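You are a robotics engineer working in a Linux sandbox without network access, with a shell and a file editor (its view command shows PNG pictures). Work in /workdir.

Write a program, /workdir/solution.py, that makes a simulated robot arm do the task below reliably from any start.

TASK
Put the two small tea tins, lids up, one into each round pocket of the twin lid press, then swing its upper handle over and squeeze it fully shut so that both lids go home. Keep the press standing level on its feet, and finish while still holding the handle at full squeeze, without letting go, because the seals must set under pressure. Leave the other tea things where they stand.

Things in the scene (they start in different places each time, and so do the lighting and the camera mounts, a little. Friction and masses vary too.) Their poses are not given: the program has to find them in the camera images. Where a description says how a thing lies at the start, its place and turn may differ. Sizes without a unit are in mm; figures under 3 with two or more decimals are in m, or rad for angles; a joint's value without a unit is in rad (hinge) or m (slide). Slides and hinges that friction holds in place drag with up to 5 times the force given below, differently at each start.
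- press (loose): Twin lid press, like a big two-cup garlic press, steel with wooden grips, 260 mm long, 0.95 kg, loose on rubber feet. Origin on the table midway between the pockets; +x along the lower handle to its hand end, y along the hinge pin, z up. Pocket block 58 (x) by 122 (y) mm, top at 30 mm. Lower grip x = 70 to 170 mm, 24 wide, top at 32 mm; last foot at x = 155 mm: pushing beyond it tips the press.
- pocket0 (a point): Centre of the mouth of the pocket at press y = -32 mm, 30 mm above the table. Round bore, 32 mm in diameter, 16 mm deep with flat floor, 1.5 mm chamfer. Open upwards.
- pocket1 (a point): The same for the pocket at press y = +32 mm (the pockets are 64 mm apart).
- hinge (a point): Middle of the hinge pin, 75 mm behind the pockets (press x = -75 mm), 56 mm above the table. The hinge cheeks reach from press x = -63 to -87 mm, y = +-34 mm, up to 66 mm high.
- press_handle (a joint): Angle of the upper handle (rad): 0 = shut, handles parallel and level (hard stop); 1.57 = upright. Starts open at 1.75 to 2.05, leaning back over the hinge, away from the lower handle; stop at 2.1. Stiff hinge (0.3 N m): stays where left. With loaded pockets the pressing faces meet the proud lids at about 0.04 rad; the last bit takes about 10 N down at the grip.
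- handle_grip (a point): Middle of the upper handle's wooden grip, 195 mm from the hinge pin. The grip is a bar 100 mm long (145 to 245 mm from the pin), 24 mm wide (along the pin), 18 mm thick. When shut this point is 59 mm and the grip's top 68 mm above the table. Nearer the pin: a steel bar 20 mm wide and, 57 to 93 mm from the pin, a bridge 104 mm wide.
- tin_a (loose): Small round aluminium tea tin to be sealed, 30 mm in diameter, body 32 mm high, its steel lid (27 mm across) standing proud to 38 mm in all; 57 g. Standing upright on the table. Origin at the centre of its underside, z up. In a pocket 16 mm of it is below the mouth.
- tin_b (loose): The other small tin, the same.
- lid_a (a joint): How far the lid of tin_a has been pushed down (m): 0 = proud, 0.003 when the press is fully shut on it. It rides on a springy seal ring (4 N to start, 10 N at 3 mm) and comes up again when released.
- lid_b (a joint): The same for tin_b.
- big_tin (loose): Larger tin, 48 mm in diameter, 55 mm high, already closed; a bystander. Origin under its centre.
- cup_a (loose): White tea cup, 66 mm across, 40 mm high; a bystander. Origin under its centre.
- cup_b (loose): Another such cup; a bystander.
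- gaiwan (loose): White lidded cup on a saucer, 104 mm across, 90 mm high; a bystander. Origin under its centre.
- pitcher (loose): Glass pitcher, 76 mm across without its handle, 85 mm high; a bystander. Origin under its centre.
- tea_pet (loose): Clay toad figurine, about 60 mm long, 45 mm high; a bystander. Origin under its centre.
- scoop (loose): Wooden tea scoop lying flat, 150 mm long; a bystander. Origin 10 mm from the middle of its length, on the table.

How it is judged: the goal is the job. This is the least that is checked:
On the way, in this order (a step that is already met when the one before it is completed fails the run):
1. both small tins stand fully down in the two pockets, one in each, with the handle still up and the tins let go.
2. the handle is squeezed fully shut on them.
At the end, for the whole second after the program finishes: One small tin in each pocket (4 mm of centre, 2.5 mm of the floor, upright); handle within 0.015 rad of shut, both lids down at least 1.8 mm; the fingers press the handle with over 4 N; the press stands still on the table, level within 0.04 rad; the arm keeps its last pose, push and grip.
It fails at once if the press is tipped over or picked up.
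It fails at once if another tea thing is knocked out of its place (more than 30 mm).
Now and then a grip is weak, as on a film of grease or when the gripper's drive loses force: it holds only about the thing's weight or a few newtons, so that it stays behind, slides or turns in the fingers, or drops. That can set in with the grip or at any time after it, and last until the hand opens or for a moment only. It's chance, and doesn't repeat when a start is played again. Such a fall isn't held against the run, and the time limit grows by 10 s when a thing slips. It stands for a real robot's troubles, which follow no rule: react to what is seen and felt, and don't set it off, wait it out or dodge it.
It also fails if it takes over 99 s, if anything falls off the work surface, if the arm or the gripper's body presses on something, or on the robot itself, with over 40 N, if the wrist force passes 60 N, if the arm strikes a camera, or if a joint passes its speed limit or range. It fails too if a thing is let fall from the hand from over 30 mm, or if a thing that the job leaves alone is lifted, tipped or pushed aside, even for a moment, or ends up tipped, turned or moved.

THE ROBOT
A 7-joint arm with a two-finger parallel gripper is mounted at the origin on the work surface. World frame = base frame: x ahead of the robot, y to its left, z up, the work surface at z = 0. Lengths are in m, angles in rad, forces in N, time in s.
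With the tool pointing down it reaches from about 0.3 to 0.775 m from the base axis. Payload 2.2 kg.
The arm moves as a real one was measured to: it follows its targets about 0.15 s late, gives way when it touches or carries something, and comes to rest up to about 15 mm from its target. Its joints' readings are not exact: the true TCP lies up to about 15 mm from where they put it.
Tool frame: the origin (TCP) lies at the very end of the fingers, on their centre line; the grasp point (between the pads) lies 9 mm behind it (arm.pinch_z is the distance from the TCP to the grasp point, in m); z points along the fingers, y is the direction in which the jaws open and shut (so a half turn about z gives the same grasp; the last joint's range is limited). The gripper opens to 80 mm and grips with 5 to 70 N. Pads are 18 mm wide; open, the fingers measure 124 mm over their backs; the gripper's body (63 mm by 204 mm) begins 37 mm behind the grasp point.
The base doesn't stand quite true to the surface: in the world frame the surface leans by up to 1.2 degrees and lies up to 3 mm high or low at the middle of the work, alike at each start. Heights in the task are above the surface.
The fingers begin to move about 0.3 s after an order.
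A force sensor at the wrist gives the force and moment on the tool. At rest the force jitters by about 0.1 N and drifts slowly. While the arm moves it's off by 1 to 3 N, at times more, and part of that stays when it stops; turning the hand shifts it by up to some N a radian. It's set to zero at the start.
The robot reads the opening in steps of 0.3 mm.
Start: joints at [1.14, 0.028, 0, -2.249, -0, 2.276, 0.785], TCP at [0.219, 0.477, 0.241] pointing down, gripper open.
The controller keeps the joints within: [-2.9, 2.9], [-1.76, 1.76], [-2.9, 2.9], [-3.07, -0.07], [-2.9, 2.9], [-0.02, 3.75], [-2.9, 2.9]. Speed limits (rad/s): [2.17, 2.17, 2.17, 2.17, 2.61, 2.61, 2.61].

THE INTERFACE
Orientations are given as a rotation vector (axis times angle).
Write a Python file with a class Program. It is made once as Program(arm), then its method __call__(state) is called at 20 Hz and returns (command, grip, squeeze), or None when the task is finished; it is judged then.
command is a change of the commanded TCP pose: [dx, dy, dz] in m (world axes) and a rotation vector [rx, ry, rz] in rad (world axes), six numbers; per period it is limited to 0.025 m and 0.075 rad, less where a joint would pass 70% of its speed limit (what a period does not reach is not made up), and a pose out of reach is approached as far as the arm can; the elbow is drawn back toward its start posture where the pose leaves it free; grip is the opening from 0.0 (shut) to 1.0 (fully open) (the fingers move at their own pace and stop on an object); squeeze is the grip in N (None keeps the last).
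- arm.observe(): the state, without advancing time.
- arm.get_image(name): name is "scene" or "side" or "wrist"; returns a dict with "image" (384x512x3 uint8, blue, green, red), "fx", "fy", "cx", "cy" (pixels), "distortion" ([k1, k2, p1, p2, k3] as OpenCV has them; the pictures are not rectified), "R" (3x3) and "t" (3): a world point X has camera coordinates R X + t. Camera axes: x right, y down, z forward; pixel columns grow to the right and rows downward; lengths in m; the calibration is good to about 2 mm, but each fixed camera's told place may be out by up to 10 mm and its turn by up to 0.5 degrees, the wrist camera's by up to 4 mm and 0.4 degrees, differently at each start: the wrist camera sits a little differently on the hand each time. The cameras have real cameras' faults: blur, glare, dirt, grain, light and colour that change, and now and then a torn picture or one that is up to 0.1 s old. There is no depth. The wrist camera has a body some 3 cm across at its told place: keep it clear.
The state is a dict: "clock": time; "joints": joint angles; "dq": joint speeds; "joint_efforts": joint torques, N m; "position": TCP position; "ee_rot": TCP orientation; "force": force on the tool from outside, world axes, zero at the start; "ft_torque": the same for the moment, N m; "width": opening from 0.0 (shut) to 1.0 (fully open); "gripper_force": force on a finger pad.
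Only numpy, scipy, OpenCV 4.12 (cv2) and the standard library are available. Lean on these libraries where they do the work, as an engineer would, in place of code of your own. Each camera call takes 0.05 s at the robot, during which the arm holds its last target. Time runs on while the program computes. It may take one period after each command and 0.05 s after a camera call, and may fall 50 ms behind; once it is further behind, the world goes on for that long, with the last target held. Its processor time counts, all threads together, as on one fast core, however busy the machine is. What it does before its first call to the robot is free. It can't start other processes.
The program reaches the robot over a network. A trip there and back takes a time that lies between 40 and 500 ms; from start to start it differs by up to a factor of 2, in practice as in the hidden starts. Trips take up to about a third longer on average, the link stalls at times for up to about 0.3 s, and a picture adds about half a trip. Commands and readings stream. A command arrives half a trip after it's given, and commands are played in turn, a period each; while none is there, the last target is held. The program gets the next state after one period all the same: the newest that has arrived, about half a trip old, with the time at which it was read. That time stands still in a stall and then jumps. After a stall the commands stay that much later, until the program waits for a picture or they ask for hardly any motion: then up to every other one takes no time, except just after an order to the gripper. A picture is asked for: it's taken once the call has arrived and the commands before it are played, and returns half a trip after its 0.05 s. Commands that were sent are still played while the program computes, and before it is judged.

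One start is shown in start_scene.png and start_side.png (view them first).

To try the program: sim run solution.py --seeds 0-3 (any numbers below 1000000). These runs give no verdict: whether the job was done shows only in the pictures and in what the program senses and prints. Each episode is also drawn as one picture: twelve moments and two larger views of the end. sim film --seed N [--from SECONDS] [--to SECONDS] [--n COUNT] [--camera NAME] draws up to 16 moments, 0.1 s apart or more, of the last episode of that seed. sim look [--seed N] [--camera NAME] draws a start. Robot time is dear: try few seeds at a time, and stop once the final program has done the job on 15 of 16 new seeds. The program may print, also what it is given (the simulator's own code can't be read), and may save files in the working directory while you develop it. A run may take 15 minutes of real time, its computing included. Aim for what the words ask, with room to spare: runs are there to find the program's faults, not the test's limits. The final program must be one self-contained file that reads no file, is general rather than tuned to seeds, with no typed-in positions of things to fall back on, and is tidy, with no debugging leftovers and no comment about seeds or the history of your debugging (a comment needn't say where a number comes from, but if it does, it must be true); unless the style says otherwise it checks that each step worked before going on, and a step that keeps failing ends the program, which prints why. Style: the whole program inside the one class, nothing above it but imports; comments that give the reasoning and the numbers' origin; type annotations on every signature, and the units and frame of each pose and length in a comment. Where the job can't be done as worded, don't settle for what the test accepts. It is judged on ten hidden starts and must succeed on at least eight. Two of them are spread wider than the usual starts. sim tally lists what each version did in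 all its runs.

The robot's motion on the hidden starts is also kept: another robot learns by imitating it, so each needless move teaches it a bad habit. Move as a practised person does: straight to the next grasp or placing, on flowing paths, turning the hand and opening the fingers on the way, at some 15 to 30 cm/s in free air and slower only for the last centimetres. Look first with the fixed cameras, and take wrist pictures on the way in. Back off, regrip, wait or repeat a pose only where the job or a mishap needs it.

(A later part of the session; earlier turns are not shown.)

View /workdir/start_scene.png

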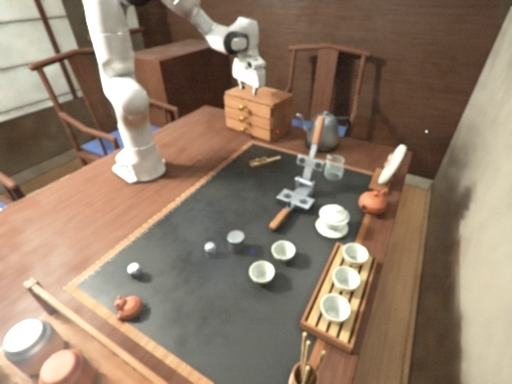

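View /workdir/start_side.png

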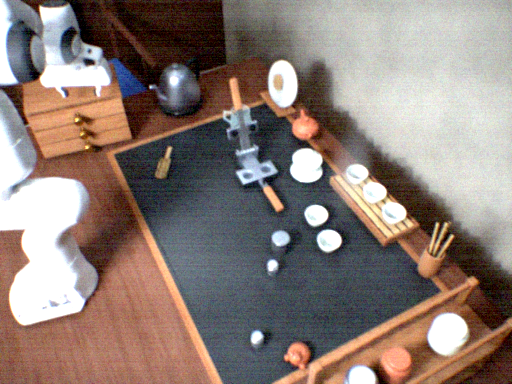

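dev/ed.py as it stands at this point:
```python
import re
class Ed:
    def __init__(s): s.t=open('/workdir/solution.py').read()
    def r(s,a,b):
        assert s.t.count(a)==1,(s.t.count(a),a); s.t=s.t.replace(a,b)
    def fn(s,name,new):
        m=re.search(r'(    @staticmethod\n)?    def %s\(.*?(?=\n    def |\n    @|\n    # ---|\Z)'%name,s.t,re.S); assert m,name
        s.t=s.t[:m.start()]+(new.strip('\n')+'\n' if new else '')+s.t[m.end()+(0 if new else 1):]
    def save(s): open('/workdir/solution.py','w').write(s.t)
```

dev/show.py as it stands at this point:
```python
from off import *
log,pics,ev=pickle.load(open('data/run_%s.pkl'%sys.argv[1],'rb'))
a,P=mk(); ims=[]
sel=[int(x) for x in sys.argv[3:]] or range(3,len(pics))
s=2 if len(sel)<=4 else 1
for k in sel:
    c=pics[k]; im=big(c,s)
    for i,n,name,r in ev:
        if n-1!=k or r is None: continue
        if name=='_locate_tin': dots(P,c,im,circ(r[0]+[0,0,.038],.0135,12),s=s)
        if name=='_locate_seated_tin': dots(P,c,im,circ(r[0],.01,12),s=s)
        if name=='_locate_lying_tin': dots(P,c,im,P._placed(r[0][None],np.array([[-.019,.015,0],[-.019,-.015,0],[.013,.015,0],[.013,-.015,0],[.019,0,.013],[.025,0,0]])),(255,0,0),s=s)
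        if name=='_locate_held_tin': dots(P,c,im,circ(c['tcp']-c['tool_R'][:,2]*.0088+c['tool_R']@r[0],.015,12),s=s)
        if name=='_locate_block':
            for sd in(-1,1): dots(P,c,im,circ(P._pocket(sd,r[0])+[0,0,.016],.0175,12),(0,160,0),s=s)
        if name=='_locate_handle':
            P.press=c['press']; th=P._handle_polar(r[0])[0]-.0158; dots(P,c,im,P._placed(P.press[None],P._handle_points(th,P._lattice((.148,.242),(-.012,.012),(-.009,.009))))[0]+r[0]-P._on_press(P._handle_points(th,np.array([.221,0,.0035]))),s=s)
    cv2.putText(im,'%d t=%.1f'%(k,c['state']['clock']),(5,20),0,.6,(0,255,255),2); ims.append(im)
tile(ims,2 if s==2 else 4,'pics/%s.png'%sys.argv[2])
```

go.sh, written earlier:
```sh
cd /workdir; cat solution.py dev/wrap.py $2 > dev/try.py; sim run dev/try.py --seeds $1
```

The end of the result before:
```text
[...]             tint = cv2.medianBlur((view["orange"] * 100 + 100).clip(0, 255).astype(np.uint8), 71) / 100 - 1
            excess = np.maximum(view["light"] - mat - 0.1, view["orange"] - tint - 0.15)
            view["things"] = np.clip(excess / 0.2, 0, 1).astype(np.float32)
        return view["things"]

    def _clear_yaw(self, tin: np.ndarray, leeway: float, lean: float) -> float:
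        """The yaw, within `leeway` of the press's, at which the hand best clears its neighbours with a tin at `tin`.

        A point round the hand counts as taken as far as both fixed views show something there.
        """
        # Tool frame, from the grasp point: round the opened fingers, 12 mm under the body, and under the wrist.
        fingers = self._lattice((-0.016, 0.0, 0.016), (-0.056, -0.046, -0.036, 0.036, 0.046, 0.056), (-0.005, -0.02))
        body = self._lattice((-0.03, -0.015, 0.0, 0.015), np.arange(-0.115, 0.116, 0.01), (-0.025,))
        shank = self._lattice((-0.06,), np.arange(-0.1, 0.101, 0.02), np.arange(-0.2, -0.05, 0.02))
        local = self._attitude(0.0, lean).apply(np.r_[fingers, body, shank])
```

```bash
cd /workdir; cat > /tmp/e.py <<'E'
import sys; sys.path.insert(0,'dev')
from ed import Ed
e=Ed()
e.r("straight line passes so close to that that the shoulder flips","straight line passes so near the base that the shoulder flips")
e.r("return self._look(lambda view: self._locate_seated_tin(view, side), 0.25)[1] > 0.25","return self._look(lambda view: self._locate_seated_tin(view, side), 0.35)[1] > 0.35")
e.r("return self._look(lambda view: self._locate_seated_tin(view, side), 0.25)[1] > 0.2\n","return self._look(lambda view: self._locate_seated_tin(view, side), 0.35)[1] > 0.27\n")
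e.r("np.arange(1.74, 2.07, 0.01)","np.arange(1.7, 2.105, 0.01)")
e.save()
E
python3 /tmp/e.py; time bash dev/go.sh 1,20,21,22
```

```text
seed 1: ran (34.88 s, 0.33 s of it while the program computed)
  peaks (forces smoothed over 0.04 s; joint_speed as a share of its limit): {'wrist_N': 26.74, 'joint_speed': 0.36}
  printed:
    0.4 _survey (([ 590.  -232.5    0. ] [ 515. -365.    0.]) 1.860) 
    log 28810
    5.1 _locate_tin ([ 595.7 -234.     6. ] 0.732) 
    6.5 _pick True 
    9.0 _locate_block ([ 617.9  226.8    1.8 -827.5] 0.742) 
    9.0 _locate_held_tin ([-11.7   1.2  29.4] 0.015) [ -0.9  -1.2 -31.6]0.684
    11.8 _insert True [ 1.1  1.3 -2.4] T2.9
    12.5 _locate_seated_tin ([595.5 206.2  50.7] 0.664) [  0.1 -30.5  -3.1]
    15.6 _locate_tin ([ 515.8 -369.4    3.9] 0.701) 
    17.1 _pick True 
    20.3 _locate_block ([ 617.7  227.1    3.4 -824.5] 0.591) 
    20.3 _locate_held_tin ([-13.4   0.9  30.7] 0.020) [ -2.1  -0.9 -33.4]0.727
    23.2 _insert True [ 0.5  0.5 -3.7] T2.9
    23.8 _locate_seated_tin ([641.9 250.4  52. ] 0.747) [-0.6 33.5 -3.4]
    26.4 _locate_handle ([523.4 328.1 264.4] 0.506) polar(1.856 0.214)
    31.7 _swing True polar (0.079 0.220) F[ 4.3 -5.2  5.5] gap 22.9
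    33.3 _bear_down True polar (-0.046 0.222) F[-5.6 -2.5 25.6] gap 22.9
    Both tins are in, and the handle is held at full squeeze.
seed 20: ran (34.42 s, 0.36 s of it while the program computed)
  peaks (forces smoothed over 0.04 s; joint_speed as a share of its limit): {'wrist_N': 28.49, 'joint_speed': 0.31}
  printed:
    0.6 _survey (([ 382.5 -347.5    0. ] [ 525. -420.    0.]) 1.900) 
    log 28811
    5.7 _locate_tin ([ 380.3 -348.3    3.3] 0.764) 
    7.2 _pick True 
    9.7 _locate_block ([ 613.7   11.6    6.5 4601.1] 0.774) 
    9.7 _locate_held_tin ([-11.3   0.2  28.4] 0.030) [ -0.8  -0.2 -30.5]0.560
    12.2 _insert True [ 1.1  0.1 -3.7] T2.5
    13.0 _locate_seated_tin ([583.2  18.1  57.2] 0.495) [ -3.  -31.   -1.3]
    15.8 _locate_tin ([ 522.  -423.7    6.6] 0.733) 
    17.3 _pick True 
    19.9 _locate_block ([ 614.3   12.4    6.3 4596.6] 0.709) 
    19.9 _locate_held_tin ([-13.1   0.2  30.4] 0.030) [ -1.9  -0.2 -33.1]0.486
    22.4 _insert True [ 0.7  0.1 -3.2] T2.5
    23.1 _locate_seated_tin ([647.2   9.   54.5] 0.371) [-0.5 33.1 -3.8]
    25.7 _locate_handle ([626.6 148.3 271. ] 0.371) polar(1.843 0.217)
    31.0 _swing True polar (0.089 0.226) F[ 1.9 -6.2  6.2] gap 22.6
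    32.6 _bear_down True polar (-0.069 0.228) F[-6.5 -0.8 26.6] gap 22.3
    Both tins are in, and the handle is held at full squeeze.
seed 21: ran (38.58 s, 0.33 s of it while the program computed)
  peaks (forces smoothed over 0.04 s; joint_speed as a share of its limit): {'wrist_N': 30.64, 'joint_speed': 0.5}
  printed:
    0.6 _survey (([ 580.  -282.5    0. ] [ 455. -470.    0.]) 1.970) 
    log 28813
    5.4 _locate_tin ([ 592.3 -286.3    3.3] 0.730) 
    6.9 _pick True 
    9.7 _locate_block ([ 525.3  192.     2.5 4599.2] 0.682) 
    9.7 _locate_held_tin ([-11.8   0.9  29.4] 0.025) [ -1.   -0.9 -31.6]0.541
    12.6 _insert True [ 0.8  0.6 -5.3] T2.8
    13.3 _locate_seated_tin ([494.4 195.8  49.2] 0.544) [ -0.3 -31.2  -5.3]
    17.6 _locate_tin ([ 463.8 -469.3   -8.1] 0.617) 
    19.2 _pick True 
    23.7 _locate_block ([ 524.8  191.4   -1.1 4588.7] 0.596) 
    23.7 _locate_held_tin ([-11.    0.   30.1] 0.000) [  0.  -0. -32.]0.244
    26.3 _insert True [-0.9  0.3 -3.8] T2.7
    27.1 _locate_seated_tin ([560.1 189.9  52.9] 0.452) [-2.8 35.3  2. ]
    29.8 _locate_handle ([537.6 346.1 258. ] 0.476) polar(1.933 0.218)
    35.3 _swing True polar (0.091 0.224) F[ 2.7 -4.6  4.8] gap 22.9
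    36.8 _bear_down True polar (-0.045 0.225) F[-6.3 -2.7 26.9] gap 22.9
    Both tins are in, and the handle is held at full squeeze.
seed 22: ran (34.19 s, 0.32 s of it while the program computed)
  peaks (forces smoothed over 0.04 s; joint_speed as a share of its limit): {'wrist_N': 30.14, 'joint_speed': 0.4}
  printed:
    0.5 _survey (([ 467.5 -200.     0. ] [ 617.5 -200.     0. ]) 1.940) 
    log 28814
    5.4 _locate_tin ([ 477.4 -206.3    3.3] 0.795) 
    6.8 _pick True 
    9.1 _locate_block ([  499.7    82.2     2.5 -1324.8] 0.688) 
    9.1 _locate_held_tin ([-13.1   0.5  30.4] 0.020) [ -1.9  -0.5 -33.1]0.450
    11.7 _insert True [ 0.8  0.8 -3.6] T2.7
    12.5 _locate_seated_tin ([469.9  75.7  51.1] 0.476) [ -1.  -30.4  -3.4]
    15.3 _locate_tin ([ 624.7 -210.7   -8.7] 0.682) 
    16.9 _pick True 
    19.8 _locate_block ([  499.4    81.5     1.3 -1330.8] 0.737) 
    19.8 _locate_held_tin ([-10.9   1.1  21.2] 0.020) [ -3.   -1.1 -23.6]0.413
    22.4 _insert True [1.2 0.1 2.5] T2.7
    23.1 _locate_seated_tin ([531.   90.4  50.9] 0.503) [-1.1 32.9 -2.4]
    25.8 _locate_handle ([460.3 228.6 264.5] 0.453) polar(1.914 0.221)
    31.1 _swing True polar (0.087 0.224) F[ 2.6 -6.3  4.9] gap 23.2
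    32.5 _bear_down True polar (-0.030 0.225) F[-6.8 -2.3 27.5] gap 23.2
    Both tins are in, and the handle is held at full squeeze.
seed 1 drawn, picture: /workdir/pics/film_43_1.png
seed 20 drawn, picture: /workdir/pics/film_43_20.png
seed 21 drawn, picture: /workdir/pics/film_43_21.png
seed 22 drawn, picture: /workdir/pics/film_43_22.png
4 run

real	0m33.272s
user	0m0.034s
sys	0m0.000s
```

View /workdir/pics/film_43_21.png

```bash
cd /workdir; python3 dev/show.py 28814 a; python3 dev/show.py 28813 b
```

View /workdir/pics/a.png

View /workdir/pics/b.png

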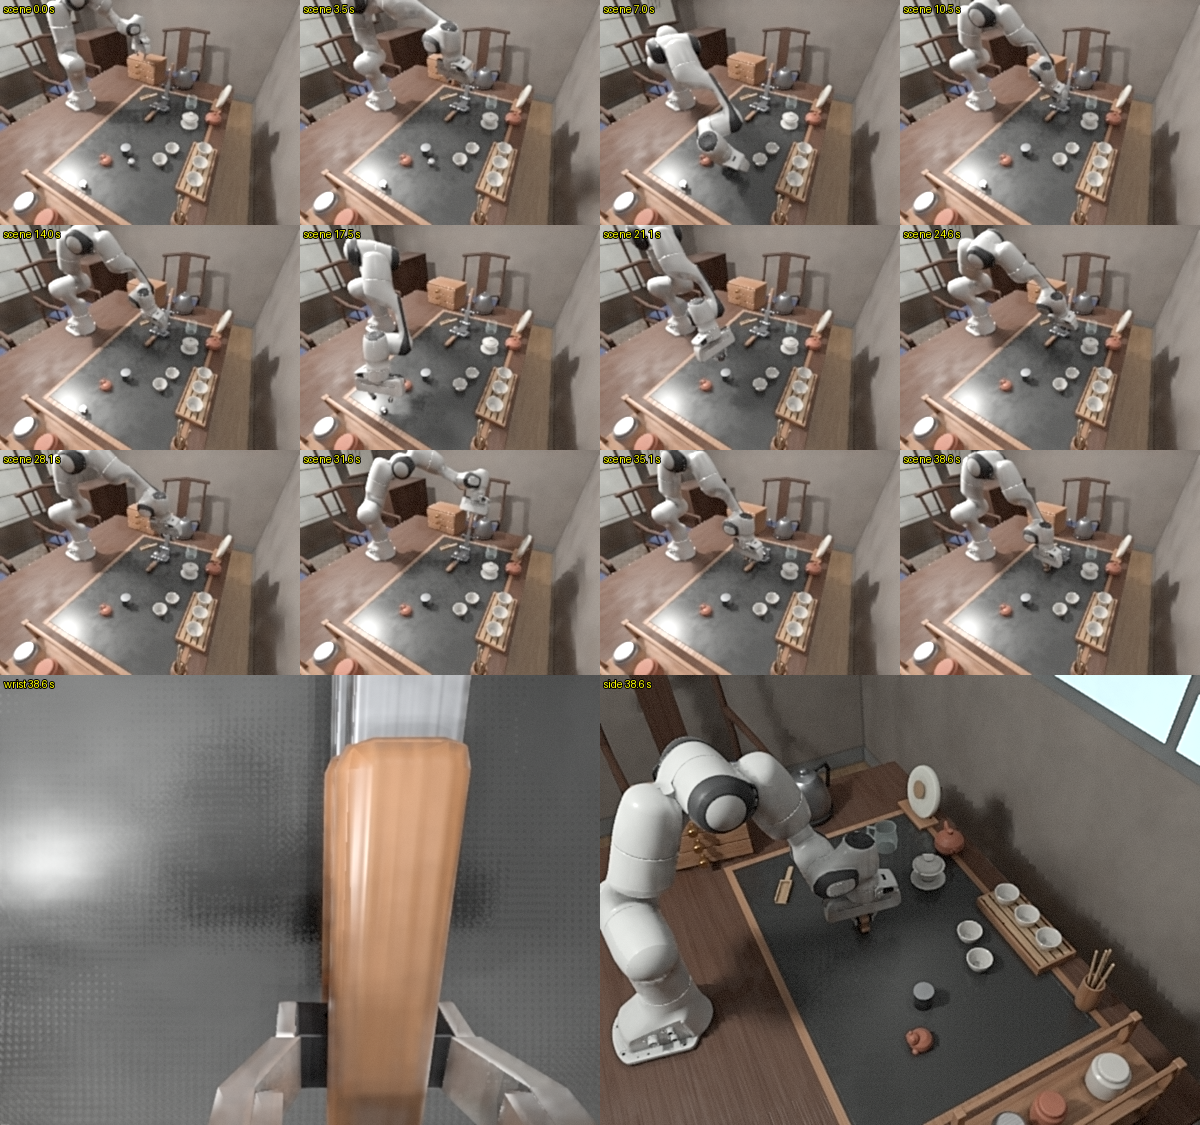

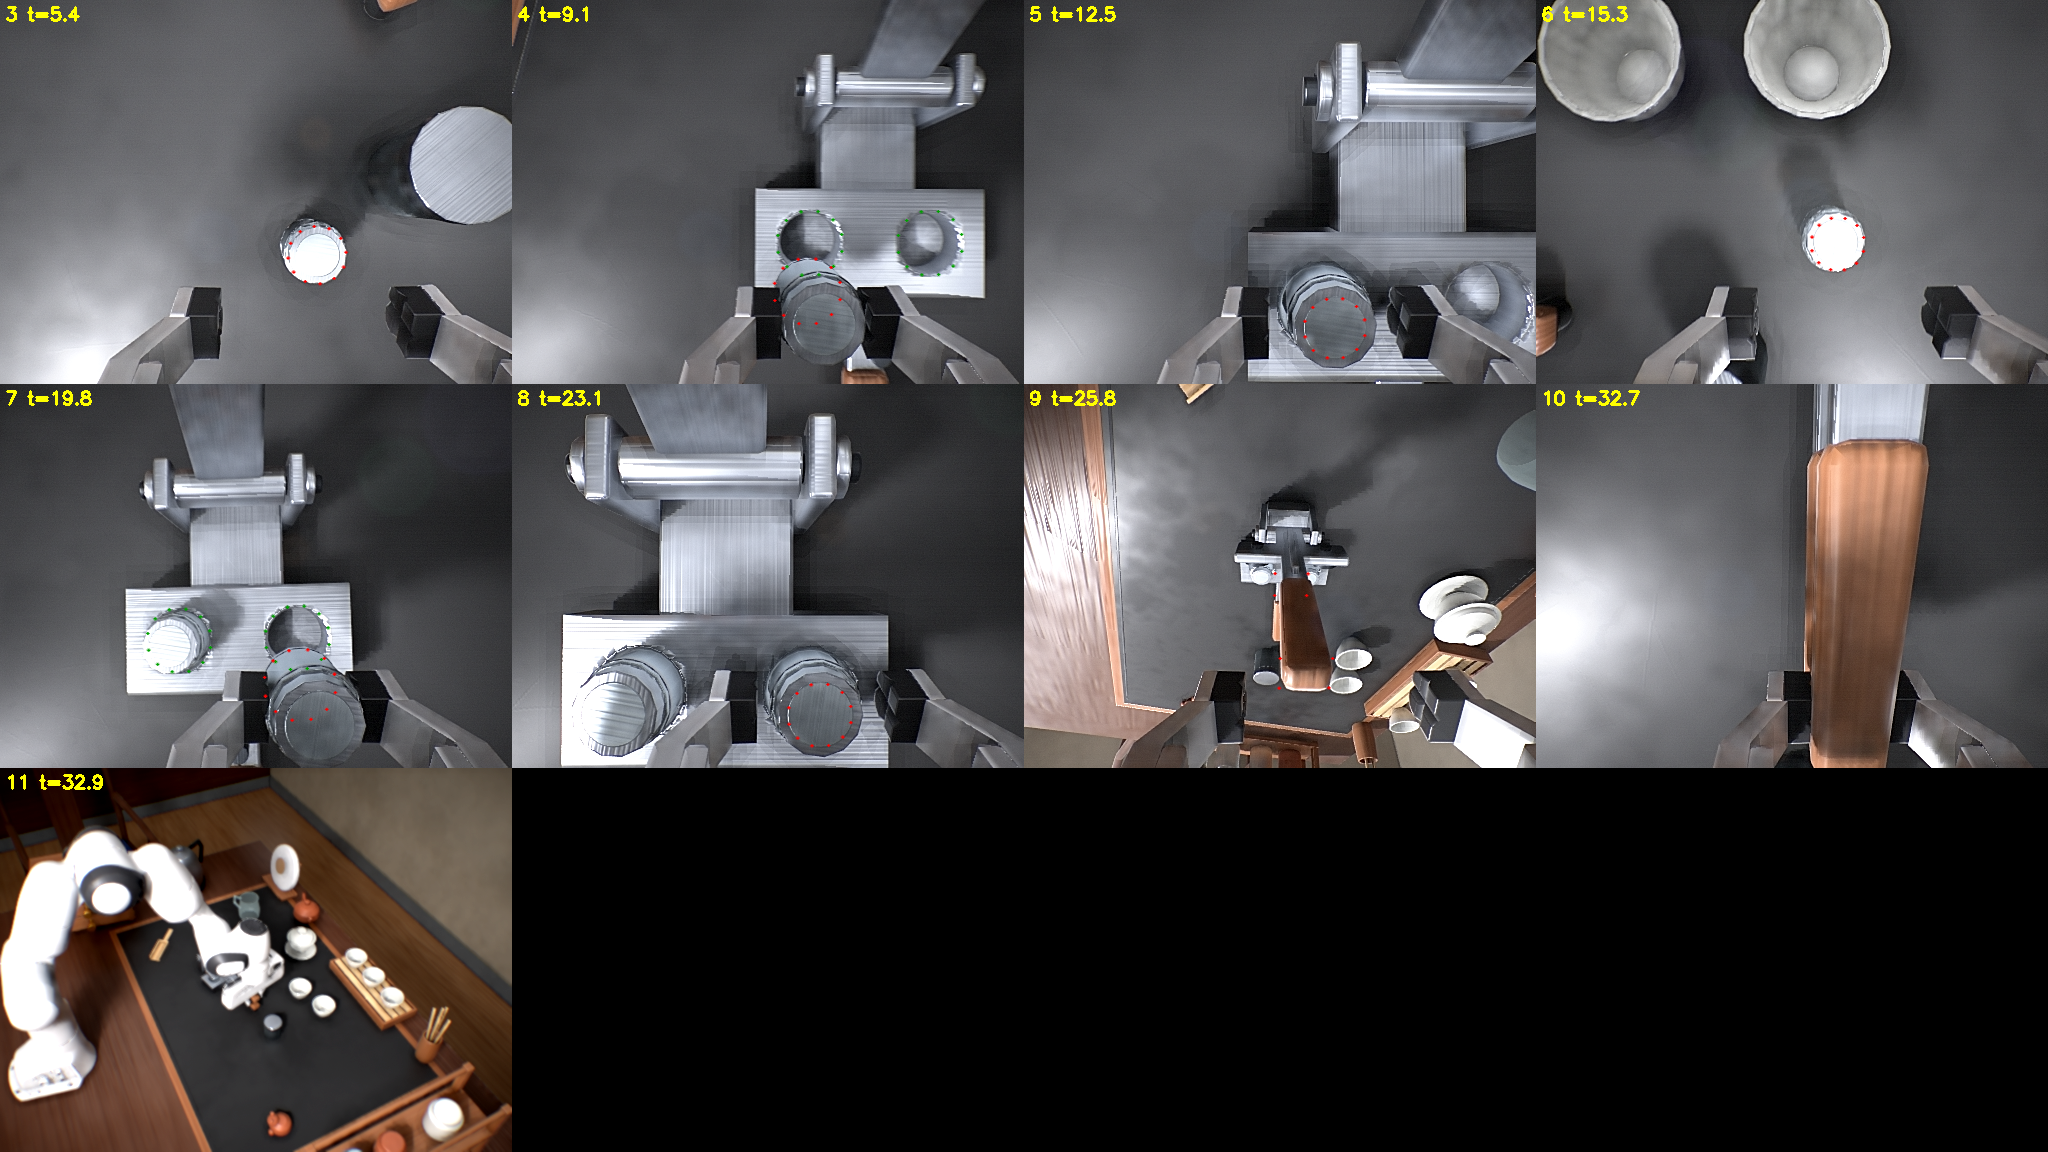

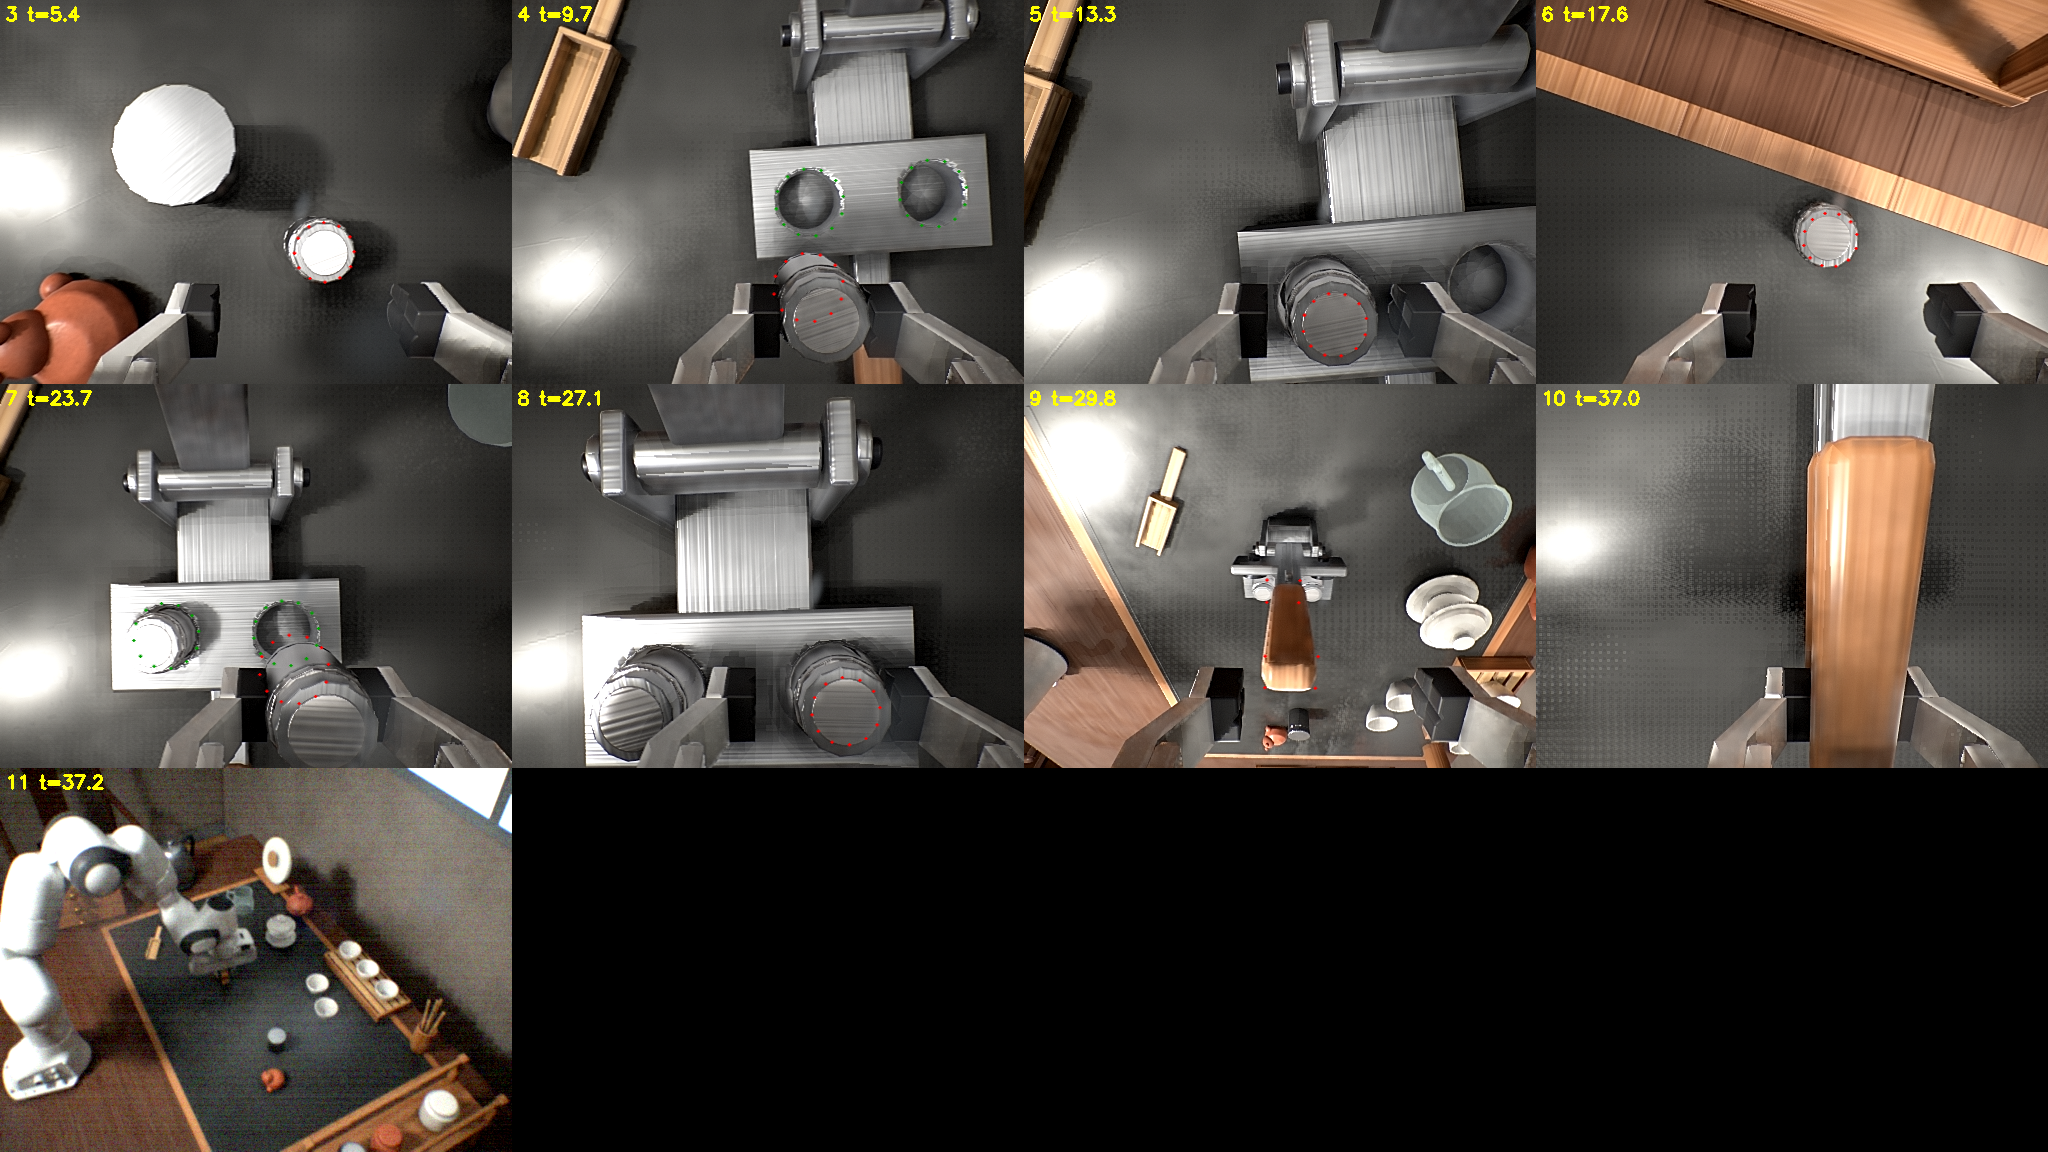

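```bash
cd /workdir; cat dev/off.py; cat > dev/t6.py <<'E'
from off import *
import glob
ims=[]
for f in sorted(glob.glob('data/run_*.pkl')):
    log,pics,ev=pickle.load(open(f,'rb')); a,P=mk()
    for i,n,name,r in ev:
        if name=='_locate_tin' and r is not None and r[1]>.3:
            c=pics[n-1]
            u=P._project(c,r[0]+[0,0,.038]).round().astype(int)
            im=cv2.getRectSubPix(c['image'],(100,100),(float(u[0]),float(u[1]))); im=cv2.resize(im,None,fx=3,fy=3,interpolation=cv2.INTER_CUBIC)
            for p in P._project(c,circ(r[0]+[0,0,.038],.0132,16)): cv2.circle(im,tuple(((p-u+49.5)*3+1).round().astype(int).tolist()),1,(0,0,255),-1)
            cv2.putText(im,'%s z%.1f m%.2f'%(f[9:14],r[0][2]*1e3,r[1]),(3,14),0,.5,(0,255,255),1); ims.append(im)
print(len(ims)); tile(ims,7,'pics/a.png')
E
python3 dev/t6.py
```

View /workdir/pics/a.png

```text
import pickle,glob,sys,time,importlib,numpy as np,cv2
sys.path.insert(0,'/workdir'); import solution
from scipy.spatial.transform import Rotation as Ro
np.set_printoptions(precision=1,suppress=True,linewidth=220)
class Arm:
    pinch_z=.0088
    def __init__(s): s.d={}; s.state=None
    def get_image(s,n): return s.d[n]
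    def observe(s): return s.state
def mk(): a=Arm(); return a,solution.Program(a)
def pic(P,c,**k):
    P.arm.d[c['name']]=c; P.arm.state=c['state']; return P._picture(c['name'],**k)
def dots(P,v,im,pts,col=(0,0,255),s=2):
    for u in P._project(v,pts).reshape(-1,2): cv2.circle(im,tuple(int(round(((x+.5)*s-.5)*8)) for x in u),8,col,-1,cv2.LINE_AA,3)
def big(v,s=2): return cv2.resize(v['image'],None,fx=s,fy=s,interpolation=cv2.INTER_CUBIC)
def circ(c,r,n=24): a=np.arange(n)*2*np.pi/n; return c+r*np.c_[np.cos(a),np.sin(a),0*a]
def tile(ims,n,f):
    ims=list(ims)
    while len(ims)%n: ims.append(ims[0]*0)
    cv2.imwrite(f,np.vstack([np.hstack(ims[i:i+n]) for i in range(0,len(ims),n)]))
8
```

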